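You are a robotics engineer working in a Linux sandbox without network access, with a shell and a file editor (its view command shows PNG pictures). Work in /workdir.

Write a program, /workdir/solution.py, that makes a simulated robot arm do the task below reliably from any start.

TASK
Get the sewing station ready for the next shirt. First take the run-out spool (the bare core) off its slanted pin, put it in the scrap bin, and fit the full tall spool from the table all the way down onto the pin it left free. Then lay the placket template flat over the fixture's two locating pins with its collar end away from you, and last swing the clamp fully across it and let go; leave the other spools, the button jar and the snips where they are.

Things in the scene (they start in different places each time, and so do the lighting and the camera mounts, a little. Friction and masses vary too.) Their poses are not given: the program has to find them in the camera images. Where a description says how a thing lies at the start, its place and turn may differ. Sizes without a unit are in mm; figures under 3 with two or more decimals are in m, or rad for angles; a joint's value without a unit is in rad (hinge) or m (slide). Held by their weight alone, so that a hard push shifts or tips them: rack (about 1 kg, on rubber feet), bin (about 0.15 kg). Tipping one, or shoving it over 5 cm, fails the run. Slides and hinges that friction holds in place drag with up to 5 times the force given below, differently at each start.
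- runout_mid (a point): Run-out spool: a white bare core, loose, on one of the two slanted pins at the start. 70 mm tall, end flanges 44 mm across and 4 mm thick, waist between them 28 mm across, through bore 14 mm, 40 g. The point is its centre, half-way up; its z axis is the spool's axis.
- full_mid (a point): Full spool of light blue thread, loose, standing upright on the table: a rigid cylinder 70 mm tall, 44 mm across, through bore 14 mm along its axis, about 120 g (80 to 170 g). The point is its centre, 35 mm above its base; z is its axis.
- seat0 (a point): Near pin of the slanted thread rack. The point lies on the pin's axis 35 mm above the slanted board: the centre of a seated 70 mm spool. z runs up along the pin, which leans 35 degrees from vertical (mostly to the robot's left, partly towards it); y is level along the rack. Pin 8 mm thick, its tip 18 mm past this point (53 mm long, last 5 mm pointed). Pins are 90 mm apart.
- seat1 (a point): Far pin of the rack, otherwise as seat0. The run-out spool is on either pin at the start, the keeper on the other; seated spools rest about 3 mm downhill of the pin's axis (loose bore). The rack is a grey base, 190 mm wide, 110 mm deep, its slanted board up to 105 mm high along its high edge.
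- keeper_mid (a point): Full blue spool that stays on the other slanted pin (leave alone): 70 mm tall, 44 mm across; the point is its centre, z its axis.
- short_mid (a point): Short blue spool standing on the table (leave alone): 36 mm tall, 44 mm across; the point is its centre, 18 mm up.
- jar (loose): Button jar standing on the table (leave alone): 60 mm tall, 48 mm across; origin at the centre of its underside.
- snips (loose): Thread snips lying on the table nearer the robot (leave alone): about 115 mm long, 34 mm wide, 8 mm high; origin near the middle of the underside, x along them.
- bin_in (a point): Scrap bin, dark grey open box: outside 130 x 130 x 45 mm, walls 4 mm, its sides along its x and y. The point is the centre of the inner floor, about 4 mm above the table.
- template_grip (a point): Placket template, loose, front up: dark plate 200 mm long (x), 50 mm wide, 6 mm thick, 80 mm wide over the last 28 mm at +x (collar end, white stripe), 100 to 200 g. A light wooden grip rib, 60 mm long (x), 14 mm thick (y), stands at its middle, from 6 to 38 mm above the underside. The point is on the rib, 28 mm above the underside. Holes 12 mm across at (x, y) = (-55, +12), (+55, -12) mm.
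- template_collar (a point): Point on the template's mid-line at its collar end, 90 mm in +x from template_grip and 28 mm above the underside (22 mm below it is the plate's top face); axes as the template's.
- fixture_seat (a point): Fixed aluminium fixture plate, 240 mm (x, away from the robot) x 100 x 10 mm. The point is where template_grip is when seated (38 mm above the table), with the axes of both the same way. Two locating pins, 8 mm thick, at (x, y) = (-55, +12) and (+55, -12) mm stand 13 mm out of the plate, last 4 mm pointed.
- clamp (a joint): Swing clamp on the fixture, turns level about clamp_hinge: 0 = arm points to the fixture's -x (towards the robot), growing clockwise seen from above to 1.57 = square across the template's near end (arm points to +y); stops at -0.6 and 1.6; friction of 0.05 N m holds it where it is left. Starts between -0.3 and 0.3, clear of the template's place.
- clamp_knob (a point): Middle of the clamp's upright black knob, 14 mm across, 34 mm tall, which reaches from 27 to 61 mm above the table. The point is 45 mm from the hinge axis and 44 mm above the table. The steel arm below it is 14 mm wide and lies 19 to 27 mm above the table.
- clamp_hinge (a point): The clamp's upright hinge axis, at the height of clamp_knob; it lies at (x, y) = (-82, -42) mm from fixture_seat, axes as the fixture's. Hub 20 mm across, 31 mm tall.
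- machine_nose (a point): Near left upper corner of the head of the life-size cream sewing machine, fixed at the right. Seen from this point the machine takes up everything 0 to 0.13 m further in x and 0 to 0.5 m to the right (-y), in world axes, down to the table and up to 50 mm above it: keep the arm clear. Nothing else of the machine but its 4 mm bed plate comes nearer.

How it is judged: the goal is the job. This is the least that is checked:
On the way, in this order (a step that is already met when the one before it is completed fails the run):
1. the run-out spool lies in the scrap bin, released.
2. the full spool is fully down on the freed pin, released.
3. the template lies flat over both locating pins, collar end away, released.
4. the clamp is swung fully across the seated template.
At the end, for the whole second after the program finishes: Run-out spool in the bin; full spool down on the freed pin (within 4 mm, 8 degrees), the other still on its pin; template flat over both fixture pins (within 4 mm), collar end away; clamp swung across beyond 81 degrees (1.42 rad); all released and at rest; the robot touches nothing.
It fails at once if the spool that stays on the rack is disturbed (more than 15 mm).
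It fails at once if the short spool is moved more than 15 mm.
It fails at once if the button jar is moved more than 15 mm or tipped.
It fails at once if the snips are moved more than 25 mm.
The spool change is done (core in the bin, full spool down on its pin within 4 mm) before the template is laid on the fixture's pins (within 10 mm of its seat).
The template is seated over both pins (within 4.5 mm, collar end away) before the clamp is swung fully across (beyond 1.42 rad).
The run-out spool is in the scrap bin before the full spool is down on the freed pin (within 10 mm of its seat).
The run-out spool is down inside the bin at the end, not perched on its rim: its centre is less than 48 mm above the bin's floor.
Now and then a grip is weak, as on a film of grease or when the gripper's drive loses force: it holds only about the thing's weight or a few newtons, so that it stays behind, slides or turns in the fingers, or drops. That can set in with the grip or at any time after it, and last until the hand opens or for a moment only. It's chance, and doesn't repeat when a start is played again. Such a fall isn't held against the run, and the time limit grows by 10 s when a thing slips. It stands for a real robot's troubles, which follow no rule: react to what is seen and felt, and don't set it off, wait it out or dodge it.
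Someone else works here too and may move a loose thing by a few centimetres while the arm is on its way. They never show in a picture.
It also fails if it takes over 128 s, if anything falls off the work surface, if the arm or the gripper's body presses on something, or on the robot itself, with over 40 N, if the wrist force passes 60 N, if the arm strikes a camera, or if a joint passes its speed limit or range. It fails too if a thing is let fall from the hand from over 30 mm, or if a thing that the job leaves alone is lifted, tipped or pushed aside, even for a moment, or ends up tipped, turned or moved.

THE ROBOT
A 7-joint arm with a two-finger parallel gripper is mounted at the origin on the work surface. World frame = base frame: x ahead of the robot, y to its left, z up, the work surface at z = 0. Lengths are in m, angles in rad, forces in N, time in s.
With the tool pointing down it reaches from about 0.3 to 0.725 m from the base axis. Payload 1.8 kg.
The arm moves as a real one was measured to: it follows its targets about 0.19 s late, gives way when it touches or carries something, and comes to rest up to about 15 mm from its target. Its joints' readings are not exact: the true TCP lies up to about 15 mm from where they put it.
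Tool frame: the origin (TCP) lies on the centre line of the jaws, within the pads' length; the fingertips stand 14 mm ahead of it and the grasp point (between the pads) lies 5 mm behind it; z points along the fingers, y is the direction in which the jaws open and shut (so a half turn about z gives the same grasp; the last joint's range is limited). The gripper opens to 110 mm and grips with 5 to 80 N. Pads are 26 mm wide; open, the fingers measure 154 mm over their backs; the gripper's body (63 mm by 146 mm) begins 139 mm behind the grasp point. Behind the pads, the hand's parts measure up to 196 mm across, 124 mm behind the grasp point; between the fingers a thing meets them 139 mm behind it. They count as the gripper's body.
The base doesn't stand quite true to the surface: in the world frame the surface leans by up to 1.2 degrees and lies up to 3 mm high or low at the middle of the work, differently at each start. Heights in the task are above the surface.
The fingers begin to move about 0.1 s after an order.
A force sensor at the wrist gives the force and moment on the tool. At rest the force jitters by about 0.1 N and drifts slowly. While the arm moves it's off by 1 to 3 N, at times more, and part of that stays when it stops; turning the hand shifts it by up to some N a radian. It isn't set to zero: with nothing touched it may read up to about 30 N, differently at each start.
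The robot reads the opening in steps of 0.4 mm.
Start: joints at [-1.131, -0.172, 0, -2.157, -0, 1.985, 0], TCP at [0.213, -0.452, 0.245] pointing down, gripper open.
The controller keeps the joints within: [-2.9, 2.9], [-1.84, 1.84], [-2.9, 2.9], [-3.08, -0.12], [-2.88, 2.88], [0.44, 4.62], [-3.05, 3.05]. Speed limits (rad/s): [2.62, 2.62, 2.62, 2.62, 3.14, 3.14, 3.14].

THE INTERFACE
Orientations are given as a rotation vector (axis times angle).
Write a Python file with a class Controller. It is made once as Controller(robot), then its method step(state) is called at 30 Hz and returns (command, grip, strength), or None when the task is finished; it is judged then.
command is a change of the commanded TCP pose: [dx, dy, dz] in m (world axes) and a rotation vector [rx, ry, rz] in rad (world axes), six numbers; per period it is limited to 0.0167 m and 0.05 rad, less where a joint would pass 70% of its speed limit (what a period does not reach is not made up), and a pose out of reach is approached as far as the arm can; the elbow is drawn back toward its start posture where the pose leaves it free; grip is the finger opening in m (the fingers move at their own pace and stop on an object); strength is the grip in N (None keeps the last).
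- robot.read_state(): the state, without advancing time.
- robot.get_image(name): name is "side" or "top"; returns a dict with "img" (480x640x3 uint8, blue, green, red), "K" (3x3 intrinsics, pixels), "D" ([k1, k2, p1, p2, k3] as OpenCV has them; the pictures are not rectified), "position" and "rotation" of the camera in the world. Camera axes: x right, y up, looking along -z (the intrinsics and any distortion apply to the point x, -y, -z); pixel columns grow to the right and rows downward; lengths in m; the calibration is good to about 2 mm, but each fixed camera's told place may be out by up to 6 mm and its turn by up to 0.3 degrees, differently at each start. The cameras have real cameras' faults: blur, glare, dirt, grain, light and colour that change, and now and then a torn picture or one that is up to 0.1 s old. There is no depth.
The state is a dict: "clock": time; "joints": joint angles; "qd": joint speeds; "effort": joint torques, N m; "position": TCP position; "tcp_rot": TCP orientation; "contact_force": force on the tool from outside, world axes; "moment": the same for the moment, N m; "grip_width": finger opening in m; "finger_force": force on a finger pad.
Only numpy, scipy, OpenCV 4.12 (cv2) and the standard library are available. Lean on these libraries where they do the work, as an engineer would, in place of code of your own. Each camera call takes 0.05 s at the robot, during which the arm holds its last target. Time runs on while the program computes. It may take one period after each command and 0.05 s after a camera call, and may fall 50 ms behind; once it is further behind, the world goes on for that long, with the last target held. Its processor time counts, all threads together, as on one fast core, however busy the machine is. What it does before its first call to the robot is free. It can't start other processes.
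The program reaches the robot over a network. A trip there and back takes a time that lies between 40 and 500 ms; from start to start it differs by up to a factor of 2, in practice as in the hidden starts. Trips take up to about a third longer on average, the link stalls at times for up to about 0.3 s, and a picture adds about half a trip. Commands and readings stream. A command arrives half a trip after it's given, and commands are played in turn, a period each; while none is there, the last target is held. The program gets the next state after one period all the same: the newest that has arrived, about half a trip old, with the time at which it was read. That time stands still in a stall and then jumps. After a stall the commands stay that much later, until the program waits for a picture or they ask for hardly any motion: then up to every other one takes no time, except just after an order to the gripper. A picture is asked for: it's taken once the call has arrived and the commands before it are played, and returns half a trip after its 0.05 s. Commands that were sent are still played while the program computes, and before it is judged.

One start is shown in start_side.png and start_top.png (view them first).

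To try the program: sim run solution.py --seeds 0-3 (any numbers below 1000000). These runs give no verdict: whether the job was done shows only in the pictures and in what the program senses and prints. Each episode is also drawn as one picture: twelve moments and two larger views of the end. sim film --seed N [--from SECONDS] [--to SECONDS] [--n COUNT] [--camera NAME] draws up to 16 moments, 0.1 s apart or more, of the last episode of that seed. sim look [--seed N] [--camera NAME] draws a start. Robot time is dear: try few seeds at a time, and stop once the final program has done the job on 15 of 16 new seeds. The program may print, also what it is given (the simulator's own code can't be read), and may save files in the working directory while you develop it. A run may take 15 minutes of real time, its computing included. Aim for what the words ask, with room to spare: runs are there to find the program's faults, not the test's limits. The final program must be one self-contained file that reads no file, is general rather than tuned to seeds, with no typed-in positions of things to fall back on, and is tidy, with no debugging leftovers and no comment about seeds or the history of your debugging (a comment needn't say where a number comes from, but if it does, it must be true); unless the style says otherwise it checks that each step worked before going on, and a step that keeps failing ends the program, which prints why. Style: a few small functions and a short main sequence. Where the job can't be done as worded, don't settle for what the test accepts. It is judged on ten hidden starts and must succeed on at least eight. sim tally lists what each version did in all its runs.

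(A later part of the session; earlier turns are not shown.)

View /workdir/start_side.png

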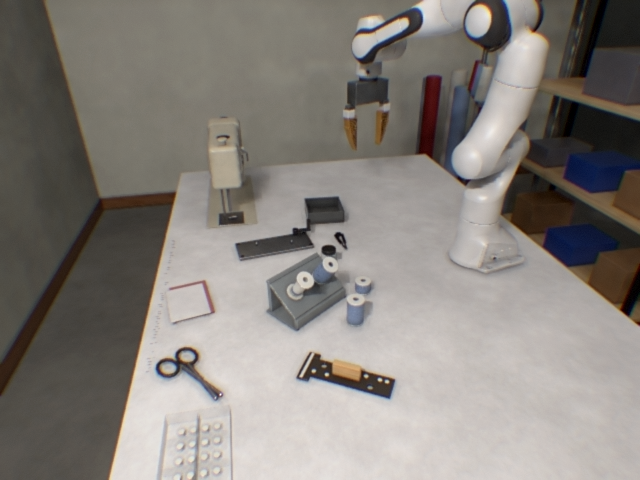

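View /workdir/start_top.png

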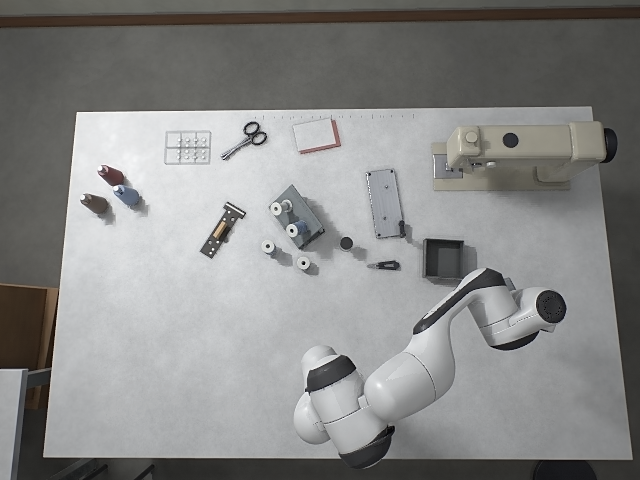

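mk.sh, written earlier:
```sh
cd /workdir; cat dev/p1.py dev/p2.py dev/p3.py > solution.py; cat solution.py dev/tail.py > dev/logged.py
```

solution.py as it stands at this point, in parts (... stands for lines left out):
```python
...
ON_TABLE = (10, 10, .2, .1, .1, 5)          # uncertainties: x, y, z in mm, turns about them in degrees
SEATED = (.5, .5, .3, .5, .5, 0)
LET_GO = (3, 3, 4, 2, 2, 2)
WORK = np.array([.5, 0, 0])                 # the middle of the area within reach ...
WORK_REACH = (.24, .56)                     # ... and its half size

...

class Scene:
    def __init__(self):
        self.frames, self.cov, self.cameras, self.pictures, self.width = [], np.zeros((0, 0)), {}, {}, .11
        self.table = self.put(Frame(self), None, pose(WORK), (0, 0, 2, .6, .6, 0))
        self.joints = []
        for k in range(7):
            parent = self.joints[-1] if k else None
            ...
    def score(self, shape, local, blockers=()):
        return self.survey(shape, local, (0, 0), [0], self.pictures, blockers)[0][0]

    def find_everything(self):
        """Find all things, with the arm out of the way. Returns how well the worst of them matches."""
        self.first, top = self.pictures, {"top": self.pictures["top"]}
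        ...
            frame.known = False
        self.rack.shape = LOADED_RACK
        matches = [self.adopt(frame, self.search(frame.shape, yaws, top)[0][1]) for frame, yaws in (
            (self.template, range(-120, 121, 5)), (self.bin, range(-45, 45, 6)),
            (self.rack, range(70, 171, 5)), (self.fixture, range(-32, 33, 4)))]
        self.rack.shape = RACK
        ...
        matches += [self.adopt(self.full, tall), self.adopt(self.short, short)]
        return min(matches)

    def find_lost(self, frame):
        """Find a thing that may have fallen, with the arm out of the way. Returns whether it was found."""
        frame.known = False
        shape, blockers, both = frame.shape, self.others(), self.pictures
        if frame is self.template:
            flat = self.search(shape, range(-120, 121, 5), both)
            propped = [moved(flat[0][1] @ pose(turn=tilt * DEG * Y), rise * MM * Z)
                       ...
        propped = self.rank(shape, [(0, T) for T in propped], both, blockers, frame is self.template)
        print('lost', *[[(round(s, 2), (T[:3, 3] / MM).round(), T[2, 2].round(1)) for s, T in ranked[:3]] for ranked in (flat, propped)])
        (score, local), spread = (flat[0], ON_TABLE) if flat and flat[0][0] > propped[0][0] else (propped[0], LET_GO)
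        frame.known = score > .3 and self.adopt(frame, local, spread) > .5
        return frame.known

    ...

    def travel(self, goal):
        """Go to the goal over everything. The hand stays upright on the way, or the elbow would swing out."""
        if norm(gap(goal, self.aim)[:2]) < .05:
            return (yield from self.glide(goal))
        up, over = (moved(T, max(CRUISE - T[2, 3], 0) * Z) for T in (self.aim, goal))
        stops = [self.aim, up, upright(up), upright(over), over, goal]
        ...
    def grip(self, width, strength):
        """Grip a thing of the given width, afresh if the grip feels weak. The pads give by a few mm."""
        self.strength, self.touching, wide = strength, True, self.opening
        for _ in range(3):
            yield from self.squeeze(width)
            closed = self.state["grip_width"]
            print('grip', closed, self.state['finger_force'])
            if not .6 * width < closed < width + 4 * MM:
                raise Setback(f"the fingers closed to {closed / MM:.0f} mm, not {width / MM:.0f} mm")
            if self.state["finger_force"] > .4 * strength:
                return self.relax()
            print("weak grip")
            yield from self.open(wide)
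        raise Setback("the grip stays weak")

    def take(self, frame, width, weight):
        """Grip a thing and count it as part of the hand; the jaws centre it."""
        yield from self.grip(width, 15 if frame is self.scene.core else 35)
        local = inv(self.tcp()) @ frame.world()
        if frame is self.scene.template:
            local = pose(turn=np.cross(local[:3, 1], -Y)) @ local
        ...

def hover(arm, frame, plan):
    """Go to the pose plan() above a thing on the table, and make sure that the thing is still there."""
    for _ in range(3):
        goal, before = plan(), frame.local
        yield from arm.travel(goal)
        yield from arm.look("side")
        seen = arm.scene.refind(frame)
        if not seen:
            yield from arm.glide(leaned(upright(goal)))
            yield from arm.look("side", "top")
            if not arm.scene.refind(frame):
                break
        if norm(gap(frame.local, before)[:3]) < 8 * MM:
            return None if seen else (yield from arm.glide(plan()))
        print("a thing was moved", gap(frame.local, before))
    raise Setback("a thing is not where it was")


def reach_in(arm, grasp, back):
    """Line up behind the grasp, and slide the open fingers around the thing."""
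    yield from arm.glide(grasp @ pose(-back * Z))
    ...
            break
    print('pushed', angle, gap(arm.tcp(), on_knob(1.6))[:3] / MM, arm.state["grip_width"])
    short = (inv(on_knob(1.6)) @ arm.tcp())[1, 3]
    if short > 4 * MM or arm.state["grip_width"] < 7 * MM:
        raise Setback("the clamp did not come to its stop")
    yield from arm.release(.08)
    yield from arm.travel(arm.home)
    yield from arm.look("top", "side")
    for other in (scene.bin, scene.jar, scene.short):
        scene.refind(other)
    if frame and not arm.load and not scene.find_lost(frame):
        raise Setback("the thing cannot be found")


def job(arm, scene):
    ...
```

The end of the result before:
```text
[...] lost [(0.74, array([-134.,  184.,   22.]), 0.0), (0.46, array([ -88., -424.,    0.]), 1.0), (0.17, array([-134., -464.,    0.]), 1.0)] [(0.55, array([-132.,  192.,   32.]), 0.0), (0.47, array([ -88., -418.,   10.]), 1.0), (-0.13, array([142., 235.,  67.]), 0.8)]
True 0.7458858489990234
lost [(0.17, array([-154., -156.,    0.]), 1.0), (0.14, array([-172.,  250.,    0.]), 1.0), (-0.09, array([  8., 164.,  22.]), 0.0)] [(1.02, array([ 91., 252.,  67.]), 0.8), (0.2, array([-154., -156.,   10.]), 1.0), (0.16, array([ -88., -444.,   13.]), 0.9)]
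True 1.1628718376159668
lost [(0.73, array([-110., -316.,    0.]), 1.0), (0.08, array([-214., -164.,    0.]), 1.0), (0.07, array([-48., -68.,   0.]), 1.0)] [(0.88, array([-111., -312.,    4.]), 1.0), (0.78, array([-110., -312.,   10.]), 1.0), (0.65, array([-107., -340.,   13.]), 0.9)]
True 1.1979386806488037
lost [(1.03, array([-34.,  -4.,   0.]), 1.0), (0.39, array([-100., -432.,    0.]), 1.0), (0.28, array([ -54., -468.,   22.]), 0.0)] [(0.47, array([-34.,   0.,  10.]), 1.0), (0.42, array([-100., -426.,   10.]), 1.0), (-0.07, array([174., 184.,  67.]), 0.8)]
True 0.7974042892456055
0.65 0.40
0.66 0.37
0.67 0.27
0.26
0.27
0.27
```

```bash
cd /workdir; python3 - <<'E'
import re
s=open('dev/p2.py').read()
s=re.sub(r"\n +print\('lost'.*","",s).replace("score > .3 and self.adopt","score > .22 and self.adopt")
a=s.index('    def find_everything');b=s.index('    def find_lost')
s=s[:a]+'''    def find(self, frame, yaws):
        """Find a thing on the table by the top picture. Returns how well it matches."""
        frame.known = False
        return self.adopt(frame, self.search(frame.shape, yaws, {"top": self.pictures["top"]})[0][1])

    def find_rack(self):
        """The rack is found by the end faces of its spools; afterwards these are things of their own."""
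        self.rack.shape, self.keeper.known = LOADED_RACK, False
        found = self.find(self.rack, range(70, 171, 5))
        self.rack.shape, self.keeper.known = RACK, self.keeper.parent is self.rack
        return found

    def find_rack_spools(self):
        seats = [self.rack.local @ foot @ RESTING for foot in PIN_FEET]
        free = np.argmax([self.score(CORE, seat) - self.score(SPOOL, seat) for seat in seats])
        self.free_pin = PIN_FEET[free]
        self.put(self.core, self.rack, self.free_pin @ RESTING, SEATED)
        self.put(self.keeper, self.rack, PIN_FEET[1 - free] @ RESTING, SEATED)
        return self.match(self.core, least=np.inf)

    def find_table_spools(self):
        """From above the tall and the short spool look alike: take the pair that suits both pictures best."""
        guesses = [guess for shape in (SPOOL, SHORT)
                   for guess in self.survey(shape, np.eye(4), WORK_REACH, [0], {"top": self.pictures["top"]}, count=12)]
        tall, short = (self.rank(shape, guesses, self.pictures, self.others(), False) for shape in (SPOOL, SHORT))
        _, tall, short = max(((a + b, A, B) for a, A in tall for b, B in short if norm(gap(A, B)) > .04),
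                             key=lambda pair: pair[0])
        self.put(self.short, self.table, short, ON_TABLE)
        return min(self.adopt(self.full, tall), self.adopt(self.short, short))

    def find_everything(self):
        """Find all things, with the arm out of the way. Returns how well the worst of them matches."""
        self.first = self.pictures
        for frame in self.things:
            frame.known, frame.parent = False, None
        worst = min(self.find(self.template, TEMPLATE_YAWS), self.find(self.bin, range(-45, 45, 6)),
                    self.find_rack(), self.find(self.fixture, range(-32, 33, 4)), self.find_rack_spools(),
                    self.find_clamp(), self.adopt(self.jar, self.search(JAR, [0], self.pictures, 8)[0][1]),
                    self.find_table_spools())
        self.spots = {frame: frame.local for frame in (self.full, self.template)}
        return worst

'''+s[b:]
s=s.replace("range(-120, 121, 5)","TEMPLATE_YAWS").replace("WORK = np.array","TEMPLATE_YAWS = range(-120, 121, 5)\nWORK = np.array")
s=s.replace("{}, {}, .11\n","{}, {}, .11\n        self.first, self.spots, self.free_pin = {}, {}, None     # the first pictures; where things stood in them\n")
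open('dev/p2.py','w').write(s)

s=open('dev/p3.py').read()
s=re.sub(r"\n +(if abs\(off\).max\(\) < .05: )?print\('(grip|held change|thread|template off|spool|pushed)'.*","",s)
s=s.replace("arm.spots","scene.spots").replace("    scene.spots = {f: f.local for f in (scene.full, scene.template)}\n","")
s=s.replace("        if norm(gap(goal, self.aim)[:2]) < .05:\n","        way = gap(goal, self.aim)\n        if norm(way[:2]) < .05 and norm(way[3:]) < 40 * DEG:\n")
a=s.index('    for _ in range(3):\n        goal, before = plan()');b=s.index('def reach_in')
s=s[:a]+'''    for _ in range(3):
        before = frame.local
        yield from arm.travel(plan())
        yield from arm.look("side")
        if not arm.scene.refind(frame):
            yield from arm.glide(leaned(upright(arm.aim)))
            yield from arm.look("side", "top")
            if not arm.scene.refind(frame):
                break
            yield from arm.travel(plan())
        if norm(gap(frame.local, before)[:3]) < 8 * MM:
            return
    raise Setback("a thing is not where it was")


'''+s[b:]
s=s.replace('if short > 4 * MM or arm.state["grip_width"] < 7 * MM:','if short > 4 * MM or not 7 * MM < arm.state["grip_width"] < 17 * MM:')
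s=s.replace('''        scene.refind(other)
''','''        scene.refind(other)
    if scene.match(scene.keeper) < .5:
        scene.find_rack()
''')
s=s.replace('print("weak grip")','print("The grip is weak; gripping again.")')
open('dev/p3.py','w').write(s)
E
sh dev/mk.sh; wc solution.py; awk 'length>120{print FILENAME": "FNR}' solution.py; cat solution.py | sed -n '215,560p'
```

```bash
cd /workdir; sed -n '560,1100p' solution.py
```

```text
 1115  6720 53604 solution.py
solution.py: 139
solution.py: 335
solution.py: 634
solution.py: 716
        """Each edge point's inward normal, in the form in which self.votes holds gradients."""
        x, y = normals.T
        return np.where((tones == ANY)[:, None], np.c_[x * x - y * y, 2 * x * y], normals)

    def support(self, edges, low, size):
        """Weighted agreement of the edges with the picture, for a window of pixel shifts from low on."""
        total = np.zeros(size[::-1], np.float32)
        corners = np.rint(edges.pixels + low).astype(int)
        ballots = self.ballots(edges.pixels, edges.normals, edges.tones) * edges.weights[:, None]
        inside = ((corners >= 0) & (corners + size <= (640, 480))).all(1)
        for (u, v), tone, ballot in zip(corners[inside].tolist(), edges.tones[inside], ballots[inside].tolist()):
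            for votes, share in zip(self.votes[tone], ballot):
                cv2.scaleAdd(votes[v:v + size[1], u:u + size[0]], share, total, total)
        return total

    def nearest_edges(self, pixels, edges, reach):
        """Distance along each normal to the picture's edge, and how clear that edge is (0 to 1)."""
        along = np.arange(-3, 3.1, .5)
        spots = pixels[:, None] + along[:, None] * edges.normals[:, None]
        rise = np.zeros(spots.shape[:2])
        for tone in np.unique(edges.tones):
            mine = edges.tones == tone
            slope = sum(map_coordinates(g, spots[mine].T[::-1], order=1).T * n[:, None]
                        for g, n in zip(self.slopes[tone], edges.normals[mine].T))
            rise[mine] = abs(slope) if tone == ANY else slope
        before, peak, after = rise[:, :-2], rise[:, 1:-1], rise[:, 2:]
        merit = np.where((peak > before) & (peak >= after), np.maximum(peak, 0), 0)
        best = np.arange(len(rise)), (merit * np.exp(-(along[1:-1] / reach) ** 2 / 2)).argmax(1)
        bend = np.minimum(before[best] + after[best] - 2 * peak[best], -1e-6)
        offsets = along[1:-1][best[1]] + np.clip((before[best] - after[best]) / bend / 4, -.5, .5)
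        return offsets, merit[best] ** 2 / (merit[best] ** 2 + 25)


class Edges:
    """The edge points of posed shapes that a camera sees past the blockers."""

    def __init__(self, picture, posed, blockers):
        eye = picture.camera.world()[:3, 3]
        rows = []
        for shape, T in posed:
            rays = carry(inv(T), eye) - shape.points
            a, b = (rays * shape.face_a).sum(1) > 0, (rays * shape.face_b).sum(1) > 0
            crease = a & b & ((shape.face_a * shape.face_b).sum(1) < .5) & (shape.tones == ANY)
            rows.append(np.c_[carry(T, shape.points), shape.steps @ T[:3, :3].T, carry(T, shape.middles),
                              shape.tones, shape.weights][(a != b) | crease])
        rows = np.vstack(rows)
        rows = rows[~self.hidden(rows[:, :3], eye, posed)]
        pixels = picture.project(rows[:, :3])
        steps = picture.project(rows[:, :3] + rows[:, 3:6]) - pixels
        lengths = norm(steps, axis=1) + 1e-9
        normals = steps[:, ::-1] * (1, -1) / lengths[:, None]
        normals *= np.sign(((picture.project(rows[:, 6:9]) - pixels) * normals).sum(1))[:, None]
        weights = rows[:, 10] * lengths
        keep = ~self.hidden(rows[:, :3], eye, blockers) & ((pixels > 4) & (pixels < (636, 476))).all(1)
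        self.points, self.pixels, self.normals = rows[keep, :3], pixels[keep], normals[keep]
        self.tones, self.weights, self.whole = rows[keep, 9].astype(int), weights[keep], weights.sum()

    @staticmethod
    def hidden(points, eye, posed):
        out = np.zeros(len(points), bool)
        sight = (points - eye) / norm(points - eye, axis=1)[:, None]
        for shape, T in posed:
            near = ~out & (norm(np.cross(sight, T[:3, 3] - eye), axis=1) < shape.radius)
            if near.any():
                out[near] = shape.hides(carry(inv(T), points[near]), carry(inv(T), eye))
        return out


# ---------------------------------------------------------------- the estimate of the scene

DH = ((0, .333, 0), (0, 0, -90), (0, .316, 90), (.0825, 0, 90), (-.0825, .384, -90), (0, 0, 90), (.088, 0, 90))
LINK_POSES = [pose(a * X, twist * DEG * X) @ pose(d * Z) for a, d, twist in DH]
TOOL = pose(.3343 * Z)
ON_TABLE = (10, 10, .2, .1, .1, 5)          # uncertainties: x, y, z in mm, turns about them in degrees
SEATED = (.5, .5, .3, .5, .5, 0)
LET_GO = (3, 3, 4, 2, 2, 2)
TEMPLATE_YAWS = range(-120, 121, 5)
WORK = np.array([.5, 0, 0])                 # the middle of the area within reach ...
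WORK_REACH = (.24, .56)                     # ... and its half size


class Frame:
    """A pose on a parent frame, with six entries in the filter and perhaps a shape."""

    def __init__(self, scene, shape=None):
        self.shape, self.parent, self.base, self.local, self.known = shape, None, np.eye(4), np.eye(4), False
        self.slot = slice(6 * len(scene.frames), 6 * len(scene.frames) + 6)
        scene.frames.append(self)
        scene.cov = np.pad(scene.cov, (0, 6))

    def world(self):
        T = self.base @ self.local
        return self.parent.world() @ T if self.parent else T

    def lineage(self):
        return [self] + (self.parent.lineage() if self.parent else [])


class Scene:
    def __init__(self):
        self.frames, self.cov, self.cameras, self.pictures, self.width = [], np.zeros((0, 0)), {}, {}, .11
        self.first, self.spots, self.free_pin = {}, {}, None     # the first pictures; where things stood in them
        self.table = self.put(Frame(self), None, pose(WORK), (0, 0, 2, .6, .6, 0))
        self.joints = []
        for k in range(7):
            parent = self.joints[-1] if k else None
            self.joints.append(self.put(Frame(self, LINKS.get(k)), parent, np.eye(4), (.2, .2, .2, .03, .03, .5)))
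        self.hand = self.put(Frame(self, PALM), self.joints[-1], TOOL, (.5, .5, .5, .1, .1, .1))
        self.things = [Frame(self, s) for s in (TEMPLATE, BIN, FIXTURE, CLAMP, RACK, CORE, SPOOL, JAR, SPOOL, SHORT)]
        (self.template, self.bin, self.fixture, self.clamp, self.rack,
         self.core, self.keeper, self.jar, self.full, self.short) = self.things

    def put(self, frame, parent, local, spread):
        """Set a frame on a parent, and forget what the filter knew about it."""
        frame.parent, frame.local, frame.known = parent, local, True
        self.cov[frame.slot] = self.cov[:, frame.slot] = 0
        self.doubt(frame, spread)
        return frame

    def doubt(self, frame, spread):
        self.cov[frame.slot, frame.slot] += np.diag(np.r_[np.multiply(spread[:3], MM), np.multiply(spread[3:], DEG)] ** 2)

    def set_arm(self, state):
        for joint, link, angle in zip(self.joints, LINK_POSES, state["joints"]):
            joint.base = link @ pose(turn=angle * Z)
        self.width = state["grip_width"]

    def add_picture(self, name, shot):
        if name not in self.cameras:
            told = pose(shot["position"], shot["rotation"]) @ pose(turn=np.pi * X)
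            self.cameras[name] = self.put(Frame(self), None, told, (3.5, 3.5, 3.5, .17, .17, .17))
        self.pictures[name] = Picture(shot, name, self.cameras[name])

    def posed(self, frame, T=None):
        T = frame.world() if T is None else T
        if frame is not self.hand:
            return [(frame.shape, T)]
        return [(PALM, T)] + [(FINGER, T @ finger) for finger in finger_poses(self.width)]

    def others(self, *frames):
        return [part for f in self.frames if f.shape and f.known and f not in frames for part in self.posed(f)]

    def motion(self, frame, centre):
        """How the filter's entries shift a frame's point at centre and turn the frame, in world axes."""
        H = np.zeros((6, len(self.cov)))
        for link in frame.lineage():
            T = link.world()
            axes = T[:3, :3]
            H[:, link.slot] = np.block([[axes, np.cross(axes.T, centre - T[:3, 3]).T], [np.zeros((3, 3)), axes]])
        return H

    def measure(self, frame, name, least=.5):
        """Fit a frame's edges to a picture near where they are expected; take the fit in if it is good.

        Returns the share of the edges that was found, and the share that is in sight.
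        """
        picture = self.pictures[name]
        edges = Edges(picture, self.posed(frame), self.others(frame))
        if edges.weights.sum() < max(25, .15 * edges.whole):
            return 0, 0
        centre = np.average(edges.points, 0, edges.weights)
        H = self.motion(frame, centre) - self.motion(picture.camera, centre)
        expected = H @ self.cov @ H.T + self.fit_error(picture, edges, centre)
        found, information, pull = self.fit(picture, edges, centre, expected)
        if found >= least:
            gain = self.cov @ H.T @ inv(np.eye(6) + information @ expected)
            self.cov -= gain @ information @ H @ self.cov
            for f in self.frames:
                f.local = f.local @ pose(*(gain[f.slot] @ pull).reshape(2, 3))
        return found, edges.weights.sum() / edges.whole

    def match(self, frame, least=.5):
        """How well (0 to 1) a frame agrees with the latest pictures; 0 if they show too little of it."""
        found, shown = np.transpose([self.measure(frame, name, least) for name in self.pictures])
        return found @ shown / shown.sum() if shown.sum() > .25 else 0

    @staticmethod
    def fit_error(picture, edges, centre):
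        """Covariance of what a fit gets wrong however many edge points it has; size and depth are not trusted."""
        ray = centre - picture.camera.world()[:3, 3]
        along = np.outer(ray, ray) / (ray @ ray)
        shift = .25 * norm(ray) / picture.K[0, 0]
        scatter = np.cov(edges.points.T)
        lean = shift * (3 * np.eye(3) - 2.4 * along)
        return block_diag(shift ** 2 * np.eye(3) + .03 ** 2 * along,
                          lean @ inv(np.trace(scatter) * np.eye(3) - scatter) @ lean)

    @staticmethod
    def fit(picture, edges, centre, prior):
        """Search over pixel shifts, then refine all six degrees of freedom by robust least squares."""
        arms = edges.points - centre
        flow = np.stack([picture.project(edges.points + 1e-5 * a) - edges.pixels for a in (X, Y, Z)], 1) / 1e-5
        slide = np.c_[flow.mean(0).T, np.zeros((2, 3))]
        spread = slide @ prior @ slide.T + np.eye(2) / 4
        reach = np.minimum(np.ceil(3.5 * np.sqrt(np.diag(spread))), 20).astype(int)
        shifts = np.dstack(np.meshgrid(*[np.arange(-r, r + 1) for r in reach]))
        merit = picture.support(edges, -reach, 2 * reach + 1) / edges.weights.sum()
        merit = merit - .015 * (shifts @ inv(spread) * shifts).sum(2)
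        twist = prior @ slide.T @ inv(spread) @ shifts.reshape(-1, 2)[merit.argmax()]
        across = np.einsum("nij,nj->ni", flow, edges.normals)
        A = np.c_[across, np.cross(arms, across)]
        for tolerance in (1.5, 1.2, .9, .7, .6, .6):
            pixels = picture.project(carry(pose(centre + twist[:3], twist[3:]), arms))
            offsets, clear = picture.nearest_edges(pixels, edges, 1.5 * tolerance)
            weights = edges.weights * clear / (1 + (offsets / tolerance) ** 2) ** 2
            information, pull = A.T * weights @ A, A.T * weights @ (offsets + A @ twist)
            twist = prior @ np.linalg.solve(np.eye(6) + information @ prior, pull)
        return np.average(clear * (abs(offsets) < 1), weights=edges.weights), information, pull

    def survey(self, shape, local, reach, yaws, pictures, blockers=(), count=1):
        """The best places (score, pose on the table) for a shape, shifted within reach and turned by yaws."""
        table = self.table.world()
        grid = np.dstack(np.meshgrid(*[np.arange(-r, r + MM, 2 * MM) for r in reach], [0], indexing="ij"))
        pivot = pose(carry(local, .035 * Z))
        turned = [pivot @ pose(turn=yaw * Z) @ inv(pivot) @ local for yaw in yaws]
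        scores = np.zeros((len(yaws), *grid.shape[:2]))
        for picture in pictures.values():
            shifts = None
            for score, T in zip(scores, turned):
                edges = Edges(picture, [(shape, table @ T)], blockers)
                if not len(edges.points):
                    continue
                if shifts is None:
                    centre = np.average(edges.points, 0, edges.weights)
                    shifts = picture.project(centre + grid @ table[:3, :3].T) - picture.project(centre)
                    low = np.floor(shifts.min((0, 1))).astype(int)
                    size = np.ceil(shifts.max((0, 1))).astype(int) - low + 1
                support = picture.support(edges, low, size) - .15 * edges.weights.sum()
                score += cv2.remap(support, np.float32(shifts - low), None, cv2.INTER_LINEAR) / edges.whole
        best = scores.max(0)
        peaks = sorted(zip(*np.nonzero(best == maximum_filter(best, 15))), key=lambda at: -best[at])
        return [(best[at], moved(turned[scores[:, at[0], at[1]].argmax()], grid[at])) for at in peaks[:count]]

    def rank(self, shape, guesses, pictures, blockers, turning=True):
        """Guesses for a shape's pose, each improved and scored from close by, the best first."""
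        yaws = np.arange(-4, 5, 2) * DEG if turning else [0]
        closer = [self.survey(shape, local, (.012, .012), yaws, pictures, blockers)[0] for _, local in guesses]
        return sorted(closer, key=lambda guess: -guess[0])

    def search(self, shape, yaws, pictures, count=4, posture=np.eye(4)):
        """Candidates for a shape: found anywhere within reach from above, and ranked by all the pictures."""
        guesses = self.survey(shape, posture, WORK_REACH, np.multiply(yaws, DEG), {"top": pictures["top"]}, count=count)
        return self.rank(shape, guesses, pictures, self.others(), len(yaws) > 1)

    def adopt(self, frame, local, spread=ON_TABLE):
        self.put(frame, self.table, local, spread)
        return self.match(frame)

    def score(self, shape, local, blockers=()):
        return self.survey(shape, local, (0, 0), [0], self.pictures, blockers)[0][0]

    def find(self, frame, yaws):
        """Find a thing on the table by the top picture. Returns how well it matches."""
        frame.known = False
        return self.adopt(frame, self.search(frame.shape, yaws, {"top": self.pictures["top"]})[0][1])

    def find_rack(self):
        """The rack is found by the end faces of its spools; afterwards these are things of their own."""
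        self.rack.shape, self.keeper.known = LOADED_RACK, False
        found = self.find(self.rack, range(70, 171, 5))
        self.rack.shape, self.keeper.known = RACK, self.keeper.parent is self.rack
        return found

    def find_rack_spools(self):
        seats = [self.rack.local @ foot @ RESTING for foot in PIN_FEET]
        free = np.argmax([self.score(CORE, seat) - self.score(SPOOL, seat) for seat in seats])
        self.free_pin = PIN_FEET[free]
        self.put(self.core, self.rack, self.free_pin @ RESTING, SEATED)
        self.put(self.keeper, self.rack, PIN_FEET[1 - free] @ RESTING, SEATED)
        return self.match(self.core, least=np.inf)

    def find_table_spools(self):
        """From above the tall and the short spool look alike: take the pair that suits both pictures best."""
        guesses = [guess for shape in (SPOOL, SHORT)
                   for guess in self.survey(shape, np.eye(4), WORK_REACH, [0], {"top": self.pictures["top"]}, count=12)]
        tall, short = (self.rank(shape, guesses, self.pictures, self.others(), False) for shape in (SPOOL, SHORT))
        _, tall, short = max(((a + b, A, B) for a, A in tall for b, B in short if norm(gap(A, B)) > .04),
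                             key=lambda pair: pair[0])
        self.put(self.short, self.table, short, ON_TABLE)
        return min(self.adopt(self.full, tall), self.adopt(self.short, short))

    def find_everything(self):
        """Find all things, with the arm out of the way. Returns how well the worst of them matches."""
        self.first = self.pictures
        for frame in self.things:
            frame.known, frame.parent = False, None
        worst = min(self.find(self.template, TEMPLATE_YAWS), self.find(self.bin, range(-45, 45, 6)),
                    self.find_rack(), self.find(self.fixture, range(-32, 33, 4)), self.find_rack_spools(),
                    self.find_clamp(), self.adopt(self.jar, self.search(JAR, [0], self.pictures, 8)[0][1]),
                    self.find_table_spools())
        self.spots = {frame: frame.local for frame in (self.full, self.template)}
        return worst

    def find_lost(self, frame):
        """Find a thing that may have fallen, with the arm out of the way. Returns whether it was found."""
        frame.known = False
        shape, blockers, both = frame.shape, self.others(), self.pictures
        if frame is self.template:
            flat = self.search(shape, TEMPLATE_YAWS, both)
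            propped = [moved(flat[0][1] @ pose(turn=tilt * DEG * Y), rise * MM * Z)
                       for rise, tilt in ((10, 0), (15, -5), (15, 5), (23, 0))]
        else:
            news = {name: picture.news(self.first[name]) for name, picture in both.items()}
            flat = self.search(shape, [0], both, 10) + self.search(shape, range(0, 360, 10), news, 30, toppled(90))
            flat = sorted((guess for guess in flat if self.is_vacant(guess[1], blockers)), key=lambda guess: -guess[0])
            propped = [self.rack.local @ self.free_pin @ RESTING] + [moved(T, .01 * Z) for _, T in flat[:2]]
            propped += [self.survey(shape, moved(toppled(tilt), self.bin.local[:3, 3] + .004 * Z), (.04, .04),
                                    np.arange(0, 360, 20) * DEG, both, blockers)[0][1]
                        for tilt in (0, 25, 45, 65, 90) if frame is self.core]
        propped = self.rank(shape, [(0, T) for T in propped], both, blockers, frame is self.template)
        (score, local), spread = (flat[0], ON_TABLE) if flat and flat[0][0] > propped[0][0] else (propped[0], LET_GO)
        frame.known = score > .22 and self.adopt(frame, local, spread) > .5
        return frame.known

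    def is_vacant(self, local, blockers):
        """Whether a tall spool could be at this pose on the table without being inside another thing."""
        axis = carry(self.table.world() @ local, np.outer((.01, .035, .06), Z))
        return all(shape.distance(carry(inv(T), axis)).min() > .008 for shape, T in blockers)

    def find_clamp(self):
        hinged = [HINGE @ pose(turn=-angle * Z) for angle in np.arange(-.6, 1.61, .1)]
        best = max(hinged, key=lambda T: self.score(CLAMP, self.fixture.local @ T, self.others(self.clamp)))
        self.put(self.clamp, self.fixture, best, (.3, .3, .3, 0, 0, 4))
        return self.match(self.clamp)

    def clamp_angle(self):
        return -heading(self.clamp.local[:3, 0])

    def pin(self):
        """The foot of the pin that the core was on."""
        return self.rack.world() @ self.free_pin

    def refind(self, frame):
        """Look for a thing on the table around where it was. Returns whether it was seen."""
        turning = frame in (self.template, self.bin) or frame.local[2, 2] < .5
        yaws = np.arange(-30, 31, 6) * DEG if turning else [0]
        blockers = self.others(frame)
        guesses = self.survey(frame.shape, frame.local, (.07, .07), yaws, self.pictures, blockers, 3)
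        score, local = self.rank(frame.shape, guesses, self.pictures, blockers, turning)[0]
        if score < self.score(frame.shape, frame.local, blockers) + .12:
            self.doubt(frame, (.3, .3, 0, 0, 0, .1))
        elif score > (.3 if "top" in self.pictures else .45):
            self.put(frame, self.table, local, ON_TABLE)
        else:
            return False
        return self.match(frame) > .5
```

```text
        return self.match(frame) > .5

    def refind_held(self, frame):
        """Measure how a thing sits in the hand: it can slide on the pads and turn about the jaws' axis."""
        start, trials = frame.local, []
        for turn in sorted(range(-48, 49, 8), key=abs):
            local = pose(-.005 * Z, turn * DEG * Y) @ pose(.005 * Z) @ start
            self.hold(frame, local, 5)
            trials.append((self.match(frame, least=np.inf) - min(abs(turn), 16) / 200, local))
            if trials[0][0] > .8:
                break
        best, local = max(trials, key=lambda trial: trial[0])
        self.hold(frame, local if best > .5 else start, 5)
        return best > .5 and self.match(frame) > .5

    def hold(self, frame, local, play):
        """Put a thing in the hand, uncertain by play (mm and degrees) in the ways that the pads leave free."""
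        self.put(frame, self.hand, local, np.zeros(6))
        H = np.linalg.solve(self.motion(frame, self.hand.world()[:3, 3])[:, frame.slot],
                            np.kron(np.eye(2), self.hand.world()[:3, :3]))
        spread = np.r_[np.array([play, .4, play]) * MM, np.array([.4, .6 * play, .4]) * DEG]
        self.cov[frame.slot, frame.slot] = H * spread ** 2 @ H.T


# ---------------------------------------------------------------- the arm

JOINT_STIFFNESS, FLANGE_STIFFNESS = np.diag([40., 30, 50, 25, 35, 25, 10]), np.diag([400., 400, 400, 15, 15, 15])
JOINT_DAMPING, FLANGE_DAMPING = np.diag([4., 6, 5, 5, 3, 2, 1]), np.diag([37., 37, 37, 2, 2, 2])
JOINT_FRICTION = np.array([.65, 1.07, .65, .87, 1., .6, .39])    # N m
CRUISE = .22                                                     # TCP height at which loads clear everything


def duration(start, goal, speed=.4):
    shift, turn = norm(gap(goal, start).reshape(2, 3), axis=1)
    return max(1.5 * shift / speed, 1.5 * turn / 1.1, 2.3 * shift ** .5, 1.4 * turn ** .5, .2)


def upright(T):
    return moved(T, turn=Rotation.align_vectors(-Z, T[:3, 2])[0].as_rotvec())


class Setback(Exception):
    """A step did not work out, and may be tried again."""


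class Twin:
    """A model of the soft, sticky arm without the network's delay, so that it can be steered tightly."""

    def __init__(self, joints):
        self.q, self.target, self.speed = joints.copy(), joints.copy(), np.zeros(7)
        self.past = deque([(self.kinematics(joints)[0], joints)] * 20, maxlen=20)

    @staticmethod
    def kinematics(q):
        """The TCP's pose, and the Jacobians of the TCP, the flange, the wrist and the elbow."""
        links = np.array(list(itertools.accumulate((T @ pose(turn=a * Z) for T, a in zip(LINK_POSES, q)), np.matmul)))
        axes, origins, tcp = links[:, :3, 2], links[:, :3, 3], links[-1] @ TOOL
        points = ((tcp[:3, 3], 7), (origins[6] + .107 * axes[6], 7), (origins[4], 5), (origins[3], 4))
        return tcp, *(np.c_[np.cross(axes, point - origins), axes].T * (np.arange(7) < n) for point, n in points)

    def steer(self, goal, weight, posture_error):
        """The command that takes the model towards the goal. The model then plays it."""
        tcp, T, F, W, E = self.kinematics(self.q)
        self.past.append((tcp, self.q))
        K = JOINT_STIFFNESS + F.T @ FLANGE_STIFFNESS @ F
        D = JOINT_DAMPING + F.T @ FLANGE_DAMPING @ F
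        M = .11 * np.eye(7) + 2.5 * F[:3].T @ F[:3] + 4.5 * W[:3].T @ W[:3] + 6.5 * E[:3].T @ E[:3]
        sent, J = self.kinematics(self.target)[:2]
        inverse = np.linalg.pinv(J)
        elbow = (np.eye(7) - inverse @ J) @ (.04 * posture_error - .025 * self.target * (np.arange(7) == 2))

        wanted = np.linalg.pinv(T) @ gap(goal, tcp) * 8 + elbow / DT
        torque = M @ (wanted - self.speed) * 12 + D @ wanted + JOINT_FRICTION * np.tanh(wanted / .005) + T[2] * weight
        command = .8 * gap(moved(tcp, *(T @ np.linalg.solve(K, torque)).reshape(2, 3)), sent)
        command /= max(1, norm(command[:3]) / .016, norm(command[3:]) / .048, abs(inverse @ command + elbow).max() / .05)

        self.target += inverse @ command + elbow
        self.target += inverse @ gap(moved(sent, *command.reshape(2, 3)), self.kinematics(self.target)[0])
        for _ in range(2):
            self.advance(DT / 2, M, D, K @ (self.target - self.q) - T[2] * weight)
        return command

    def advance(self, time, M, D, torque):
        """An implicit time step with dry friction, solved joint by joint."""
        A, impulse = M + time * D, M @ self.speed + time * torque
        for j in list(range(7)) * 8:
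            rest = impulse[j] - A[j] @ self.speed + A[j, j] * self.speed[j]
            self.speed[j] = np.sign(rest) * max(abs(rest) - time * JOINT_FRICTION[j], 0) / A[j, j]
        self.q = self.q + time * self.speed


class Arm:
    """Leads the true TCP along self.aim. The methods that take time yield one command per period."""

    def __init__(self, robot, scene):
        self.robot, self.scene, self.forces = robot, scene, deque(maxlen=9)
        self.sense(robot.read_state())
        self.aim = self.home = self.reading
        self.twin, self.bias = Twin(self.state["joints"]), np.zeros(6)
        self.opening, self.strength, self.touching, self.free_for = .11, 40, False, 0
        self.load, self.weight, self.least_width = None, 0, 0

    def sense(self, state):
        self.state, self.reading = state, pose(state["position"], state["tcp_rot"])
        self.forces.append(state["contact_force"])
        self.scene.set_arm(state)

    def tcp(self):
        return self.scene.hand.world()

    def force(self, count=3):
        return np.mean(list(self.forces)[-count:], 0)

    def tick(self):
        """One period of following self.aim. In slow free motion, learn by how much the twin is off."""
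        unbiased = moved(self.reading, *self.bias.reshape(2, 3))
        recent = list(self.twin.past)[:-6]     # the reading belongs to one of these; the delay varies
        then, joints = min(recent, key=lambda entry: norm((entry[0] - unbiased)[:3] * (.2, .2, .2, 1)))
        travel = gap(self.twin.past[-1][0], self.twin.past[-10][0])
        self.free_for = 0 if self.touching else self.free_for + DT
        if self.free_for > .6 and norm(travel[:3]) < .03 and norm(travel[3:]) < .05:
            self.bias += 3 * DT * gap(then, unbiased)
        goal = moved(self.aim, *(gap(self.reading, self.tcp()) + self.bias).reshape(2, 3))
        command = self.twin.steer(goal, self.weight, self.state["joints"] - joints)
        yield command, self.opening, self.strength
        if self.load and self.state["grip_width"] < self.least_width:
            self.load.known, self.load, self.weight = False, None, 0
            raise Setback("it slipped out of the fingers")

    def wait(self, seconds):
        for _ in range(round(seconds / DT)):
            yield from self.tick()

    def follow(self, goals, begins, times):
        """Add up smooth straight legs to each of the goals, which may overlap in time."""
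        start = self.aim
        legs = [gap(b, a) for a, b in zip((start, *goals), goals)]
        for now in np.arange(DT, max(np.add(begins, times)) + DT, DT):
            self.aim = start
            for leg, share in zip(legs, np.clip((now - np.array(begins)) / times, 0, 1)):
                self.aim = moved(self.aim, *(leg * share ** 2 * (3 - 2 * share)).reshape(2, 3))
            yield from self.tick()

    def glide(self, goal, speed=.4):
        yield from self.follow([goal], [0], [duration(self.aim, goal, speed)])

    def travel(self, goal):
        """Go to the goal over everything. The hand stays upright on the way, or the elbow would swing out."""
        way = gap(goal, self.aim)
        if norm(way[:2]) < .05 and norm(way[3:]) < 40 * DEG:
            return (yield from self.glide(goal))
        up, over = (moved(T, max(CRUISE - T[2, 3], 0) * Z) for T in (self.aim, goal))
        stops = [self.aim, up, upright(up), upright(over), over, goal]
        rise, right, cross, lean, sink = (duration(a, b) for a, b in zip(stops, stops[1:]))
        leave = max(rise - .35, 0)
        arrive = leave + max(cross, right, lean)
        yield from self.follow(stops[1:], [0, leave, arrive - cross, arrive - lean + .3, arrive - .3], [rise, right, cross, lean, sink])

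    def settle(self, tolerance=1.2 * MM, patience=2.):
        steady = 0
        for _ in range(round(patience / DT)):
            yield from self.tick()
            error = gap(self.aim, self.tcp())
            steady = steady + 1 if norm(error[:3]) < tolerance and norm(error[3:]) < 8 * tolerance else 0
            if steady >= 5:
                return

    def feel(self, goal, speed, limit):
        """Move straight to the goal, stopping at a counterforce of limit. Returns whether that was met."""
        start, zero = self.aim, self.force(9)
        leg = gap(goal, start)
        way, count = leg[:3] / norm(leg[:3]), int(norm(leg[:3]) / speed / DT) + 1
        for k in range(1, count + 14):
            self.aim = moved(start, *(leg * min(k / count, 1)).reshape(2, 3))
            yield from self.tick()
            resistance = (zero - self.force()) @ way
            self.touching = resistance > 2
            if resistance > limit:
                break
        return resistance > limit

    def relax(self):
        """Stop pushing: stay where the hand is."""
        self.aim, self.touching, self.free_for = self.tcp(), False, 0

    def look(self, *names):
        """Come to rest, take pictures, and correct the estimate of the hand by them."""
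        for _ in range(30):
            yield from self.tick()
            travel = gap(self.twin.past[-1][0], self.twin.past[-5][0])
            if norm(travel[:3]) < 1.2 * MM and norm(travel[3:]) < .005:
                break
        self.scene.pictures = {}
        self.scene.doubt(self.scene.hand, (.3, .3, .3, .03, .03, .03))
        for name in names:
            self.scene.add_picture(name, self.robot.get_image(name))
            self.sense(self.robot.read_state())
            self.scene.measure(self.scene.hand, name)

    def open(self, width):
        self.opening = width = min(width, .11)
        for _ in range(40):
            yield from self.tick()
            if self.state["grip_width"] > width - 4 * MM:
                return

    def squeeze(self, width):
        """Close gently until the fingers have stood still for a moment."""
        last, since = np.inf, 0
        for _ in range(75):
            self.opening = self.opening - 3 * MM if self.opening > width else 0
            yield from self.tick()
            now = self.state["grip_width"]
            if abs(now - last) > .5 * MM or now > width + 4 * MM:
                last, since = now, self.state["clock"]
            elif self.state["clock"] - since > .25:
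                return

    def grip(self, width, strength):
        """Grip a thing of the given width, afresh if the grip feels weak. The pads give by a few mm."""
        self.strength, self.touching, wide = strength, True, self.opening
        for _ in range(3):
            yield from self.squeeze(width)
            closed = self.state["grip_width"]
            if not .6 * width < closed < width + 4 * MM:
                raise Setback(f"the fingers closed to {closed / MM:.0f} mm, not {width / MM:.0f} mm")
            if self.state["finger_force"] > .4 * strength:
                return self.relax()
            print("The grip is weak; gripping again.")
            yield from self.open(wide)
        raise Setback("the grip stays weak")

    def take(self, frame, width, weight):
        """Grip a thing and count it as part of the hand; the jaws centre it."""
        yield from self.grip(width, 15 if frame is self.scene.core else 35)
        local = inv(self.tcp()) @ frame.world()
        if frame is self.scene.template:
            local = pose(turn=np.cross(local[:3, 1], -Y)) @ local
        else:
            local = pose(turn=np.cross(local[:3, 2], local[:3, 2] * (1, 0, 1))) @ local
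        local[1, 3] = 0
        self.scene.hold(frame, local, 2)
        self.load, self.weight, self.least_width = frame, weight, width / 2

    def release(self, back):
        """Open the fingers a little and draw the hand back along them."""
        if self.touching:
            self.relax()
        yield from self.wait(.2)
        if self.load:
            table = self.scene.table
            self.scene.put(self.load, table, inv(table.world()) @ self.load.world(), LET_GO)
        self.load, self.weight = None, 0
        yield from self.open(self.opening or self.state["grip_width"] + .024)
        yield from self.glide(self.aim @ pose(-back * Z), speed=.2)

    def placing(self, target):
        """The TCP's pose that brings the load to the target."""
        return target @ inv(self.load.local)


# ---------------------------------------------------------------- moves that the steps share

def hand_on(T, height, yaw=0):
    """The hand pointing down the z axis of T, with the TCP at a height on it."""
    return T @ pose(height * Z, yaw * Z) @ pose(turn=np.pi * X)


def leaned(T):
    """The hand raised and leaning to the left, so that the top camera sees under it."""
    return moved(T, .03 * Z, -min(32 * DEG - np.arctan(T[1, 3] / 1.6), 36 * DEG) * X)


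def roomiest(scene, poses, opening, *ignored):
    """The pose of the hand with the most room around it; among those with plenty, the easiest for the arm."""
    hand = np.vstack([PALM.points[::6]] + [carry(T, FINGER.points[::3]) for T in finger_poses(opening)])
    things = scene.others(scene.hand, *scene.joints, *ignored)

    def merit(T):
        room = min(shape.distance(carry(inv(at) @ T, hand)).min() for shape, at in things if norm((at - T)[:2, 3]) < .3)
        last_joint = (heading(T[:3, 3]) - heading(upright(T)[:3, 0]) + np.pi) % (2 * np.pi) - np.pi
        wrist = norm(carry(T, -.33 * Z)[:2])
        return min(room, .02) - .002 * abs(last_joint - .5) - .2 * max(abs(wrist - .55) - .15, 0)

    return max(poses, key=merit)


def hover(arm, frame, plan):
    """Go to the pose plan() above a thing on the table, and make sure that the thing is still there."""
    for _ in range(3):
        before = frame.local
        yield from arm.travel(plan())
        yield from arm.look("side")
        if not arm.scene.refind(frame):
            yield from arm.glide(leaned(upright(arm.aim)))
            yield from arm.look("side", "top")
            if not arm.scene.refind(frame):
                break
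            yield from arm.travel(plan())
        if norm(gap(frame.local, before)[:3]) < 8 * MM:
            return
    raise Setback("a thing is not where it was")


def reach_in(arm, grasp, back):
    """Line up behind the grasp, and slide the open fingers around the thing."""
    yield from arm.glide(grasp @ pose(-back * Z))
    yield from arm.settle(2.5 * MM, 1.)
    if (yield from arm.feel(grasp, .06, 6)):
        raise Setback("the fingers ran into something")
    yield from arm.settle(2 * MM, .6)


def pick_spool(arm, spool, height, weight):
    """Take a tall spool from the table: by its top if it stands, else across its middle."""
    scene, lying = arm.scene, spool.world()[2, 2] < .7
    width = .028 if lying and spool is scene.core else .044

    def grasp():
        T = spool.world()
        if lying:
            level = pose(carry(T, .035 * Z) + .005 * Z, heading(T[:3, 2]) * Z)
            tilts = (0,) if spool is scene.core else (-40 * DEG, 40 * DEG)
            poses = [hand_on(level @ pose(turn=tilt * Y), 0, yaw) for tilt in tilts for yaw in (0, np.pi)]
        else:
            poses = [hand_on(T, height, yaw * DEG) for yaw in range(0, 360, 15)]
        return roomiest(scene, poses, width + .024, spool)

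    arm.opening = width + .024
    yield from hover(arm, spool, lambda: grasp() @ pose(-.075 * Z))
    yield from reach_in(arm, grasp(), .05)
    yield from arm.take(spool, width, weight)


def set_down(arm):
    """Stand the load where it came from, so that it can be gripped afresh."""
    scene, load = arm.scene, arm.load
    if load is scene.full and load.local[2, 2] > 0:
        load.local = load.local @ pose(.07 * Z, np.pi * X)
    spot = scene.table.world() @ scene.spots[load]
    yaws = range(0, 360, 15) if load is scene.full else [0]
    goal = roomiest(scene, [arm.placing(spot @ pose(turn=yaw * DEG * Z)) for yaw in yaws], .068, load)
    yield from arm.travel(moved(goal, .04 * Z))
    yield from arm.settle(3 * MM, 1.)
    yield from arm.feel(moved(goal, -.015 * Z), .04, 3)
    yield from arm.release(.07)


def present(arm, target, *names, view=lambda T: T):
    """Bring the load to the target, and measure how it sits in the hand."""
    for _ in range(2):
        yield from arm.travel(view(arm.placing(target)))
        before = arm.load.local
        yield from arm.look(*names)
        if not arm.scene.refind_held(arm.load):
            raise Setback("it cannot be made out in the hand")
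        change = gap(arm.load.local, before)
        if arm.load.local[2, 2] > -np.cos(15 * DEG):
            raise Setback("it has turned in the fingers")
        if norm(change[:3]) < 6 * MM and norm(change[3:]) < 4 * DEG:
            return
    raise Setback("it keeps moving in the fingers")


def thread(arm, seat, height, slack):
    """Lower the load along the z axis of seat from a height. Returns whether it went down to within slack."""
    start = arm.placing(seat @ pose(height * Z))
    yield from arm.glide(start)
    yield from arm.settle()
    yield from arm.feel(arm.placing(seat @ pose(-.014 * Z)), .03, 7)
    if (inv(seat) @ arm.load.world())[2, 3] < slack:
        return True
    arm.relax()
    yield from arm.glide(start, speed=.1)
    return False


# ---------------------------------------------------------------- the steps

def core_in_bin(scene):
    x, y, z = carry(inv(scene.bin.world()) @ scene.core.world(), .035 * Z)
    return scene.core.known and max(abs(x), abs(y)) < .05 and z < .048


def on_pin(scene, spool):
    local = inv(scene.pin() @ RESTING) @ spool.world()
    return spool.known and norm(carry(local, .035 * Z) - .035 * Z) < 4.5 * MM and local[2, 2] > np.cos(7 * DEG)


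def template_seated(scene):
    pins = np.c_[PINS, (0, 0)] * MM
    off = carry(inv(scene.fixture.world()) @ scene.template.world(), pins) - pins - .01 * Z
    return scene.template.known and norm(off[:, :2], axis=1).max() < 4 * MM and abs(off[:, 2]).max() < 6 * MM


def pull_core(arm, scene):
    def grasp():
        return hand_on(scene.pin() @ RESTING, .062, np.pi)

    arm.opening = .066
    yield from arm.travel(grasp() @ pose(-.06 * Z))
    yield from arm.look("side", "top")
    if scene.match(scene.core) < .5:
        raise Setback("the core is not seen on its pin")
    yield from reach_in(arm, grasp(), .035)
    yield from arm.take(scene.core, .044, .4)
    yield from arm.glide(arm.aim @ pose(-.075 * Z), speed=.15)


def bin_the_core(arm, scene):
    def over_bin(height):
        T = scene.bin.world()
        quarters = round((-.6 - heading(T[:3, 0])) / (np.pi / 2))
        return hand_on(T, height, quarters * np.pi / 2)

    if not arm.load:
        if core_in_bin(scene):
            return
        yield from pull_core(arm, scene) if on_pin(scene, scene.core) else pick_spool(arm, scene.core, .062, .4)
    yield from hover(arm, scene.bin, lambda: over_bin(.145))
    yield from arm.glide(over_bin(.125))
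    if not (yield from arm.feel(over_bin(.01), .05, 3)) or not core_in_bin(scene):
        raise Setback("the core did not come down on the bin's floor")
    yield from arm.release(.06)
    yield from arm.look("side")
    scene.refind(scene.bin)
    if scene.match(scene.core) < .5 or not core_in_bin(scene):
        raise Setback("the core is not seen in the bin")


def fit_the_spool(arm, scene):
    spool = scene.full

    def seat():
        held = inv(scene.pin()) @ hand_on(scene.pin(), 0, np.pi) @ spool.local
        return scene.pin() @ pose(turn=heading(held[:3, 0]) * Z)

    if on_pin(scene, spool):
        return
    if spool.world()[2, 2] < .7:
        yield from pick_spool(arm, spool, .048, 1.2)
        yield from set_down(arm)
        scene.put(spool, scene.table, scene.spots[spool], ON_TABLE)
    yield from pick_spool(arm, spool, .048, 1.2)
    for _ in range(3):
        yield from present(arm, seat() @ pose(.075 * Z), "side", "top")
        if scene.match(scene.keeper) < .5:
            raise Setback("the rack is not where it was")
        if (yield from thread(arm, seat(), .063, .015)):
            break
    else:
        raise Setback("the spool does not go onto the pin")
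    yield from arm.release(.075)
    yield from arm.look("side", "top")
    if scene.match(spool) < .5 or not on_pin(scene, spool):
        raise Setback("the spool is not seen down on its pin")


def lay_the_template(arm, scene):
    template = scene.template

    def seat(height=0):
        return scene.fixture.world() @ pose((.01 + height) * Z)

    if template_seated(scene):
        return
    arm.opening = .04
    yield from hover(arm, template, lambda: hand_on(template.world(), .095))
    yield from reach_in(arm, hand_on(template.world(), .027), .04)
    yield from arm.take(template, .014, 1.5)
    for _ in range(3):
        yield from present(arm, seat(.1), "side", "top", view=leaned)
        yield from present(arm, seat(.055), "side")
        if (yield from thread(arm, seat(), .024, .006)):
            break
    else:
        raise Setback("the template does not go over the pins")
    yield from arm.release(.06)
    yield from arm.glide(leaned(arm.aim))
    yield from arm.look("side", "top")
    if scene.match(template) < .5 or not template_seated(scene):
        raise Setback("the template is not seen flat over the pins")


def swing_the_clamp(arm, scene):
    def on_knob(angle):
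        return hand_on(scene.fixture.world() @ HINGE @ pose(turn=-angle * Z) @ pose(KNOB), .008)

    if scene.find_clamp() < .4:
        raise Setback("the clamp is not seen")
    start = scene.clamp_angle()
    arm.opening = .036
    yield from arm.travel(on_knob(start) @ pose(-.06 * Z))
    yield from reach_in(arm, on_knob(start), .035)
    yield from arm.grip(.014, 10)
    zero, arm.touching = arm.force(5), True
    for angle in np.arange(start, 2.6, .7 * DT):      # the soft arm is led on past the stop, until it pushes firmly
        arm.aim = on_knob(min(angle, 1.6)) @ pose(-.045 * max(angle - 1.6, 0) * Y)
        yield from arm.tick()
        if (arm.force() - zero) @ arm.aim[:3, 1] > (9 if angle > 1.6 else 18):
            break
    short = (inv(on_knob(1.6)) @ arm.tcp())[1, 3]
    if short > 4 * MM or not 7 * MM < arm.state["grip_width"] < 17 * MM:
        raise Setback("the clamp did not come to its stop")
    yield from arm.release(.08)


def take_stock(arm, scene, frame):
    """After a setback: free the hand, move out of the cameras' way, and find the things again."""
    if arm.touching:
        arm.relax()
    if not arm.load:
        yield from arm.release(.05)
    elif arm.load is not scene.core:
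        yield from set_down(arm)
    yield from arm.travel(arm.home)
    yield from arm.look("top", "side")
    for other in (scene.bin, scene.jar, scene.short):
        scene.refind(other)
    if scene.match(scene.keeper) < .5:
        scene.find_rack()
    if frame and not arm.load and not scene.find_lost(frame):
        raise Setback("the thing cannot be found")


def job(arm, scene):
    for _ in range(3):
        yield from arm.look("top", "side")
        if scene.find_everything() > .5:
            break
    else:
        return print("Stopping: not all things can be found in the pictures.")
    for step, frame in ((bin_the_core, scene.core), (fit_the_spool, scene.full),
                        (lay_the_template, scene.template), (swing_the_clamp, None)):
        for attempt in range(5):
            try:
                if attempt:
                    yield from take_stock(arm, scene, frame)
                yield from step(arm, scene)
                break
            except Setback as why:
```

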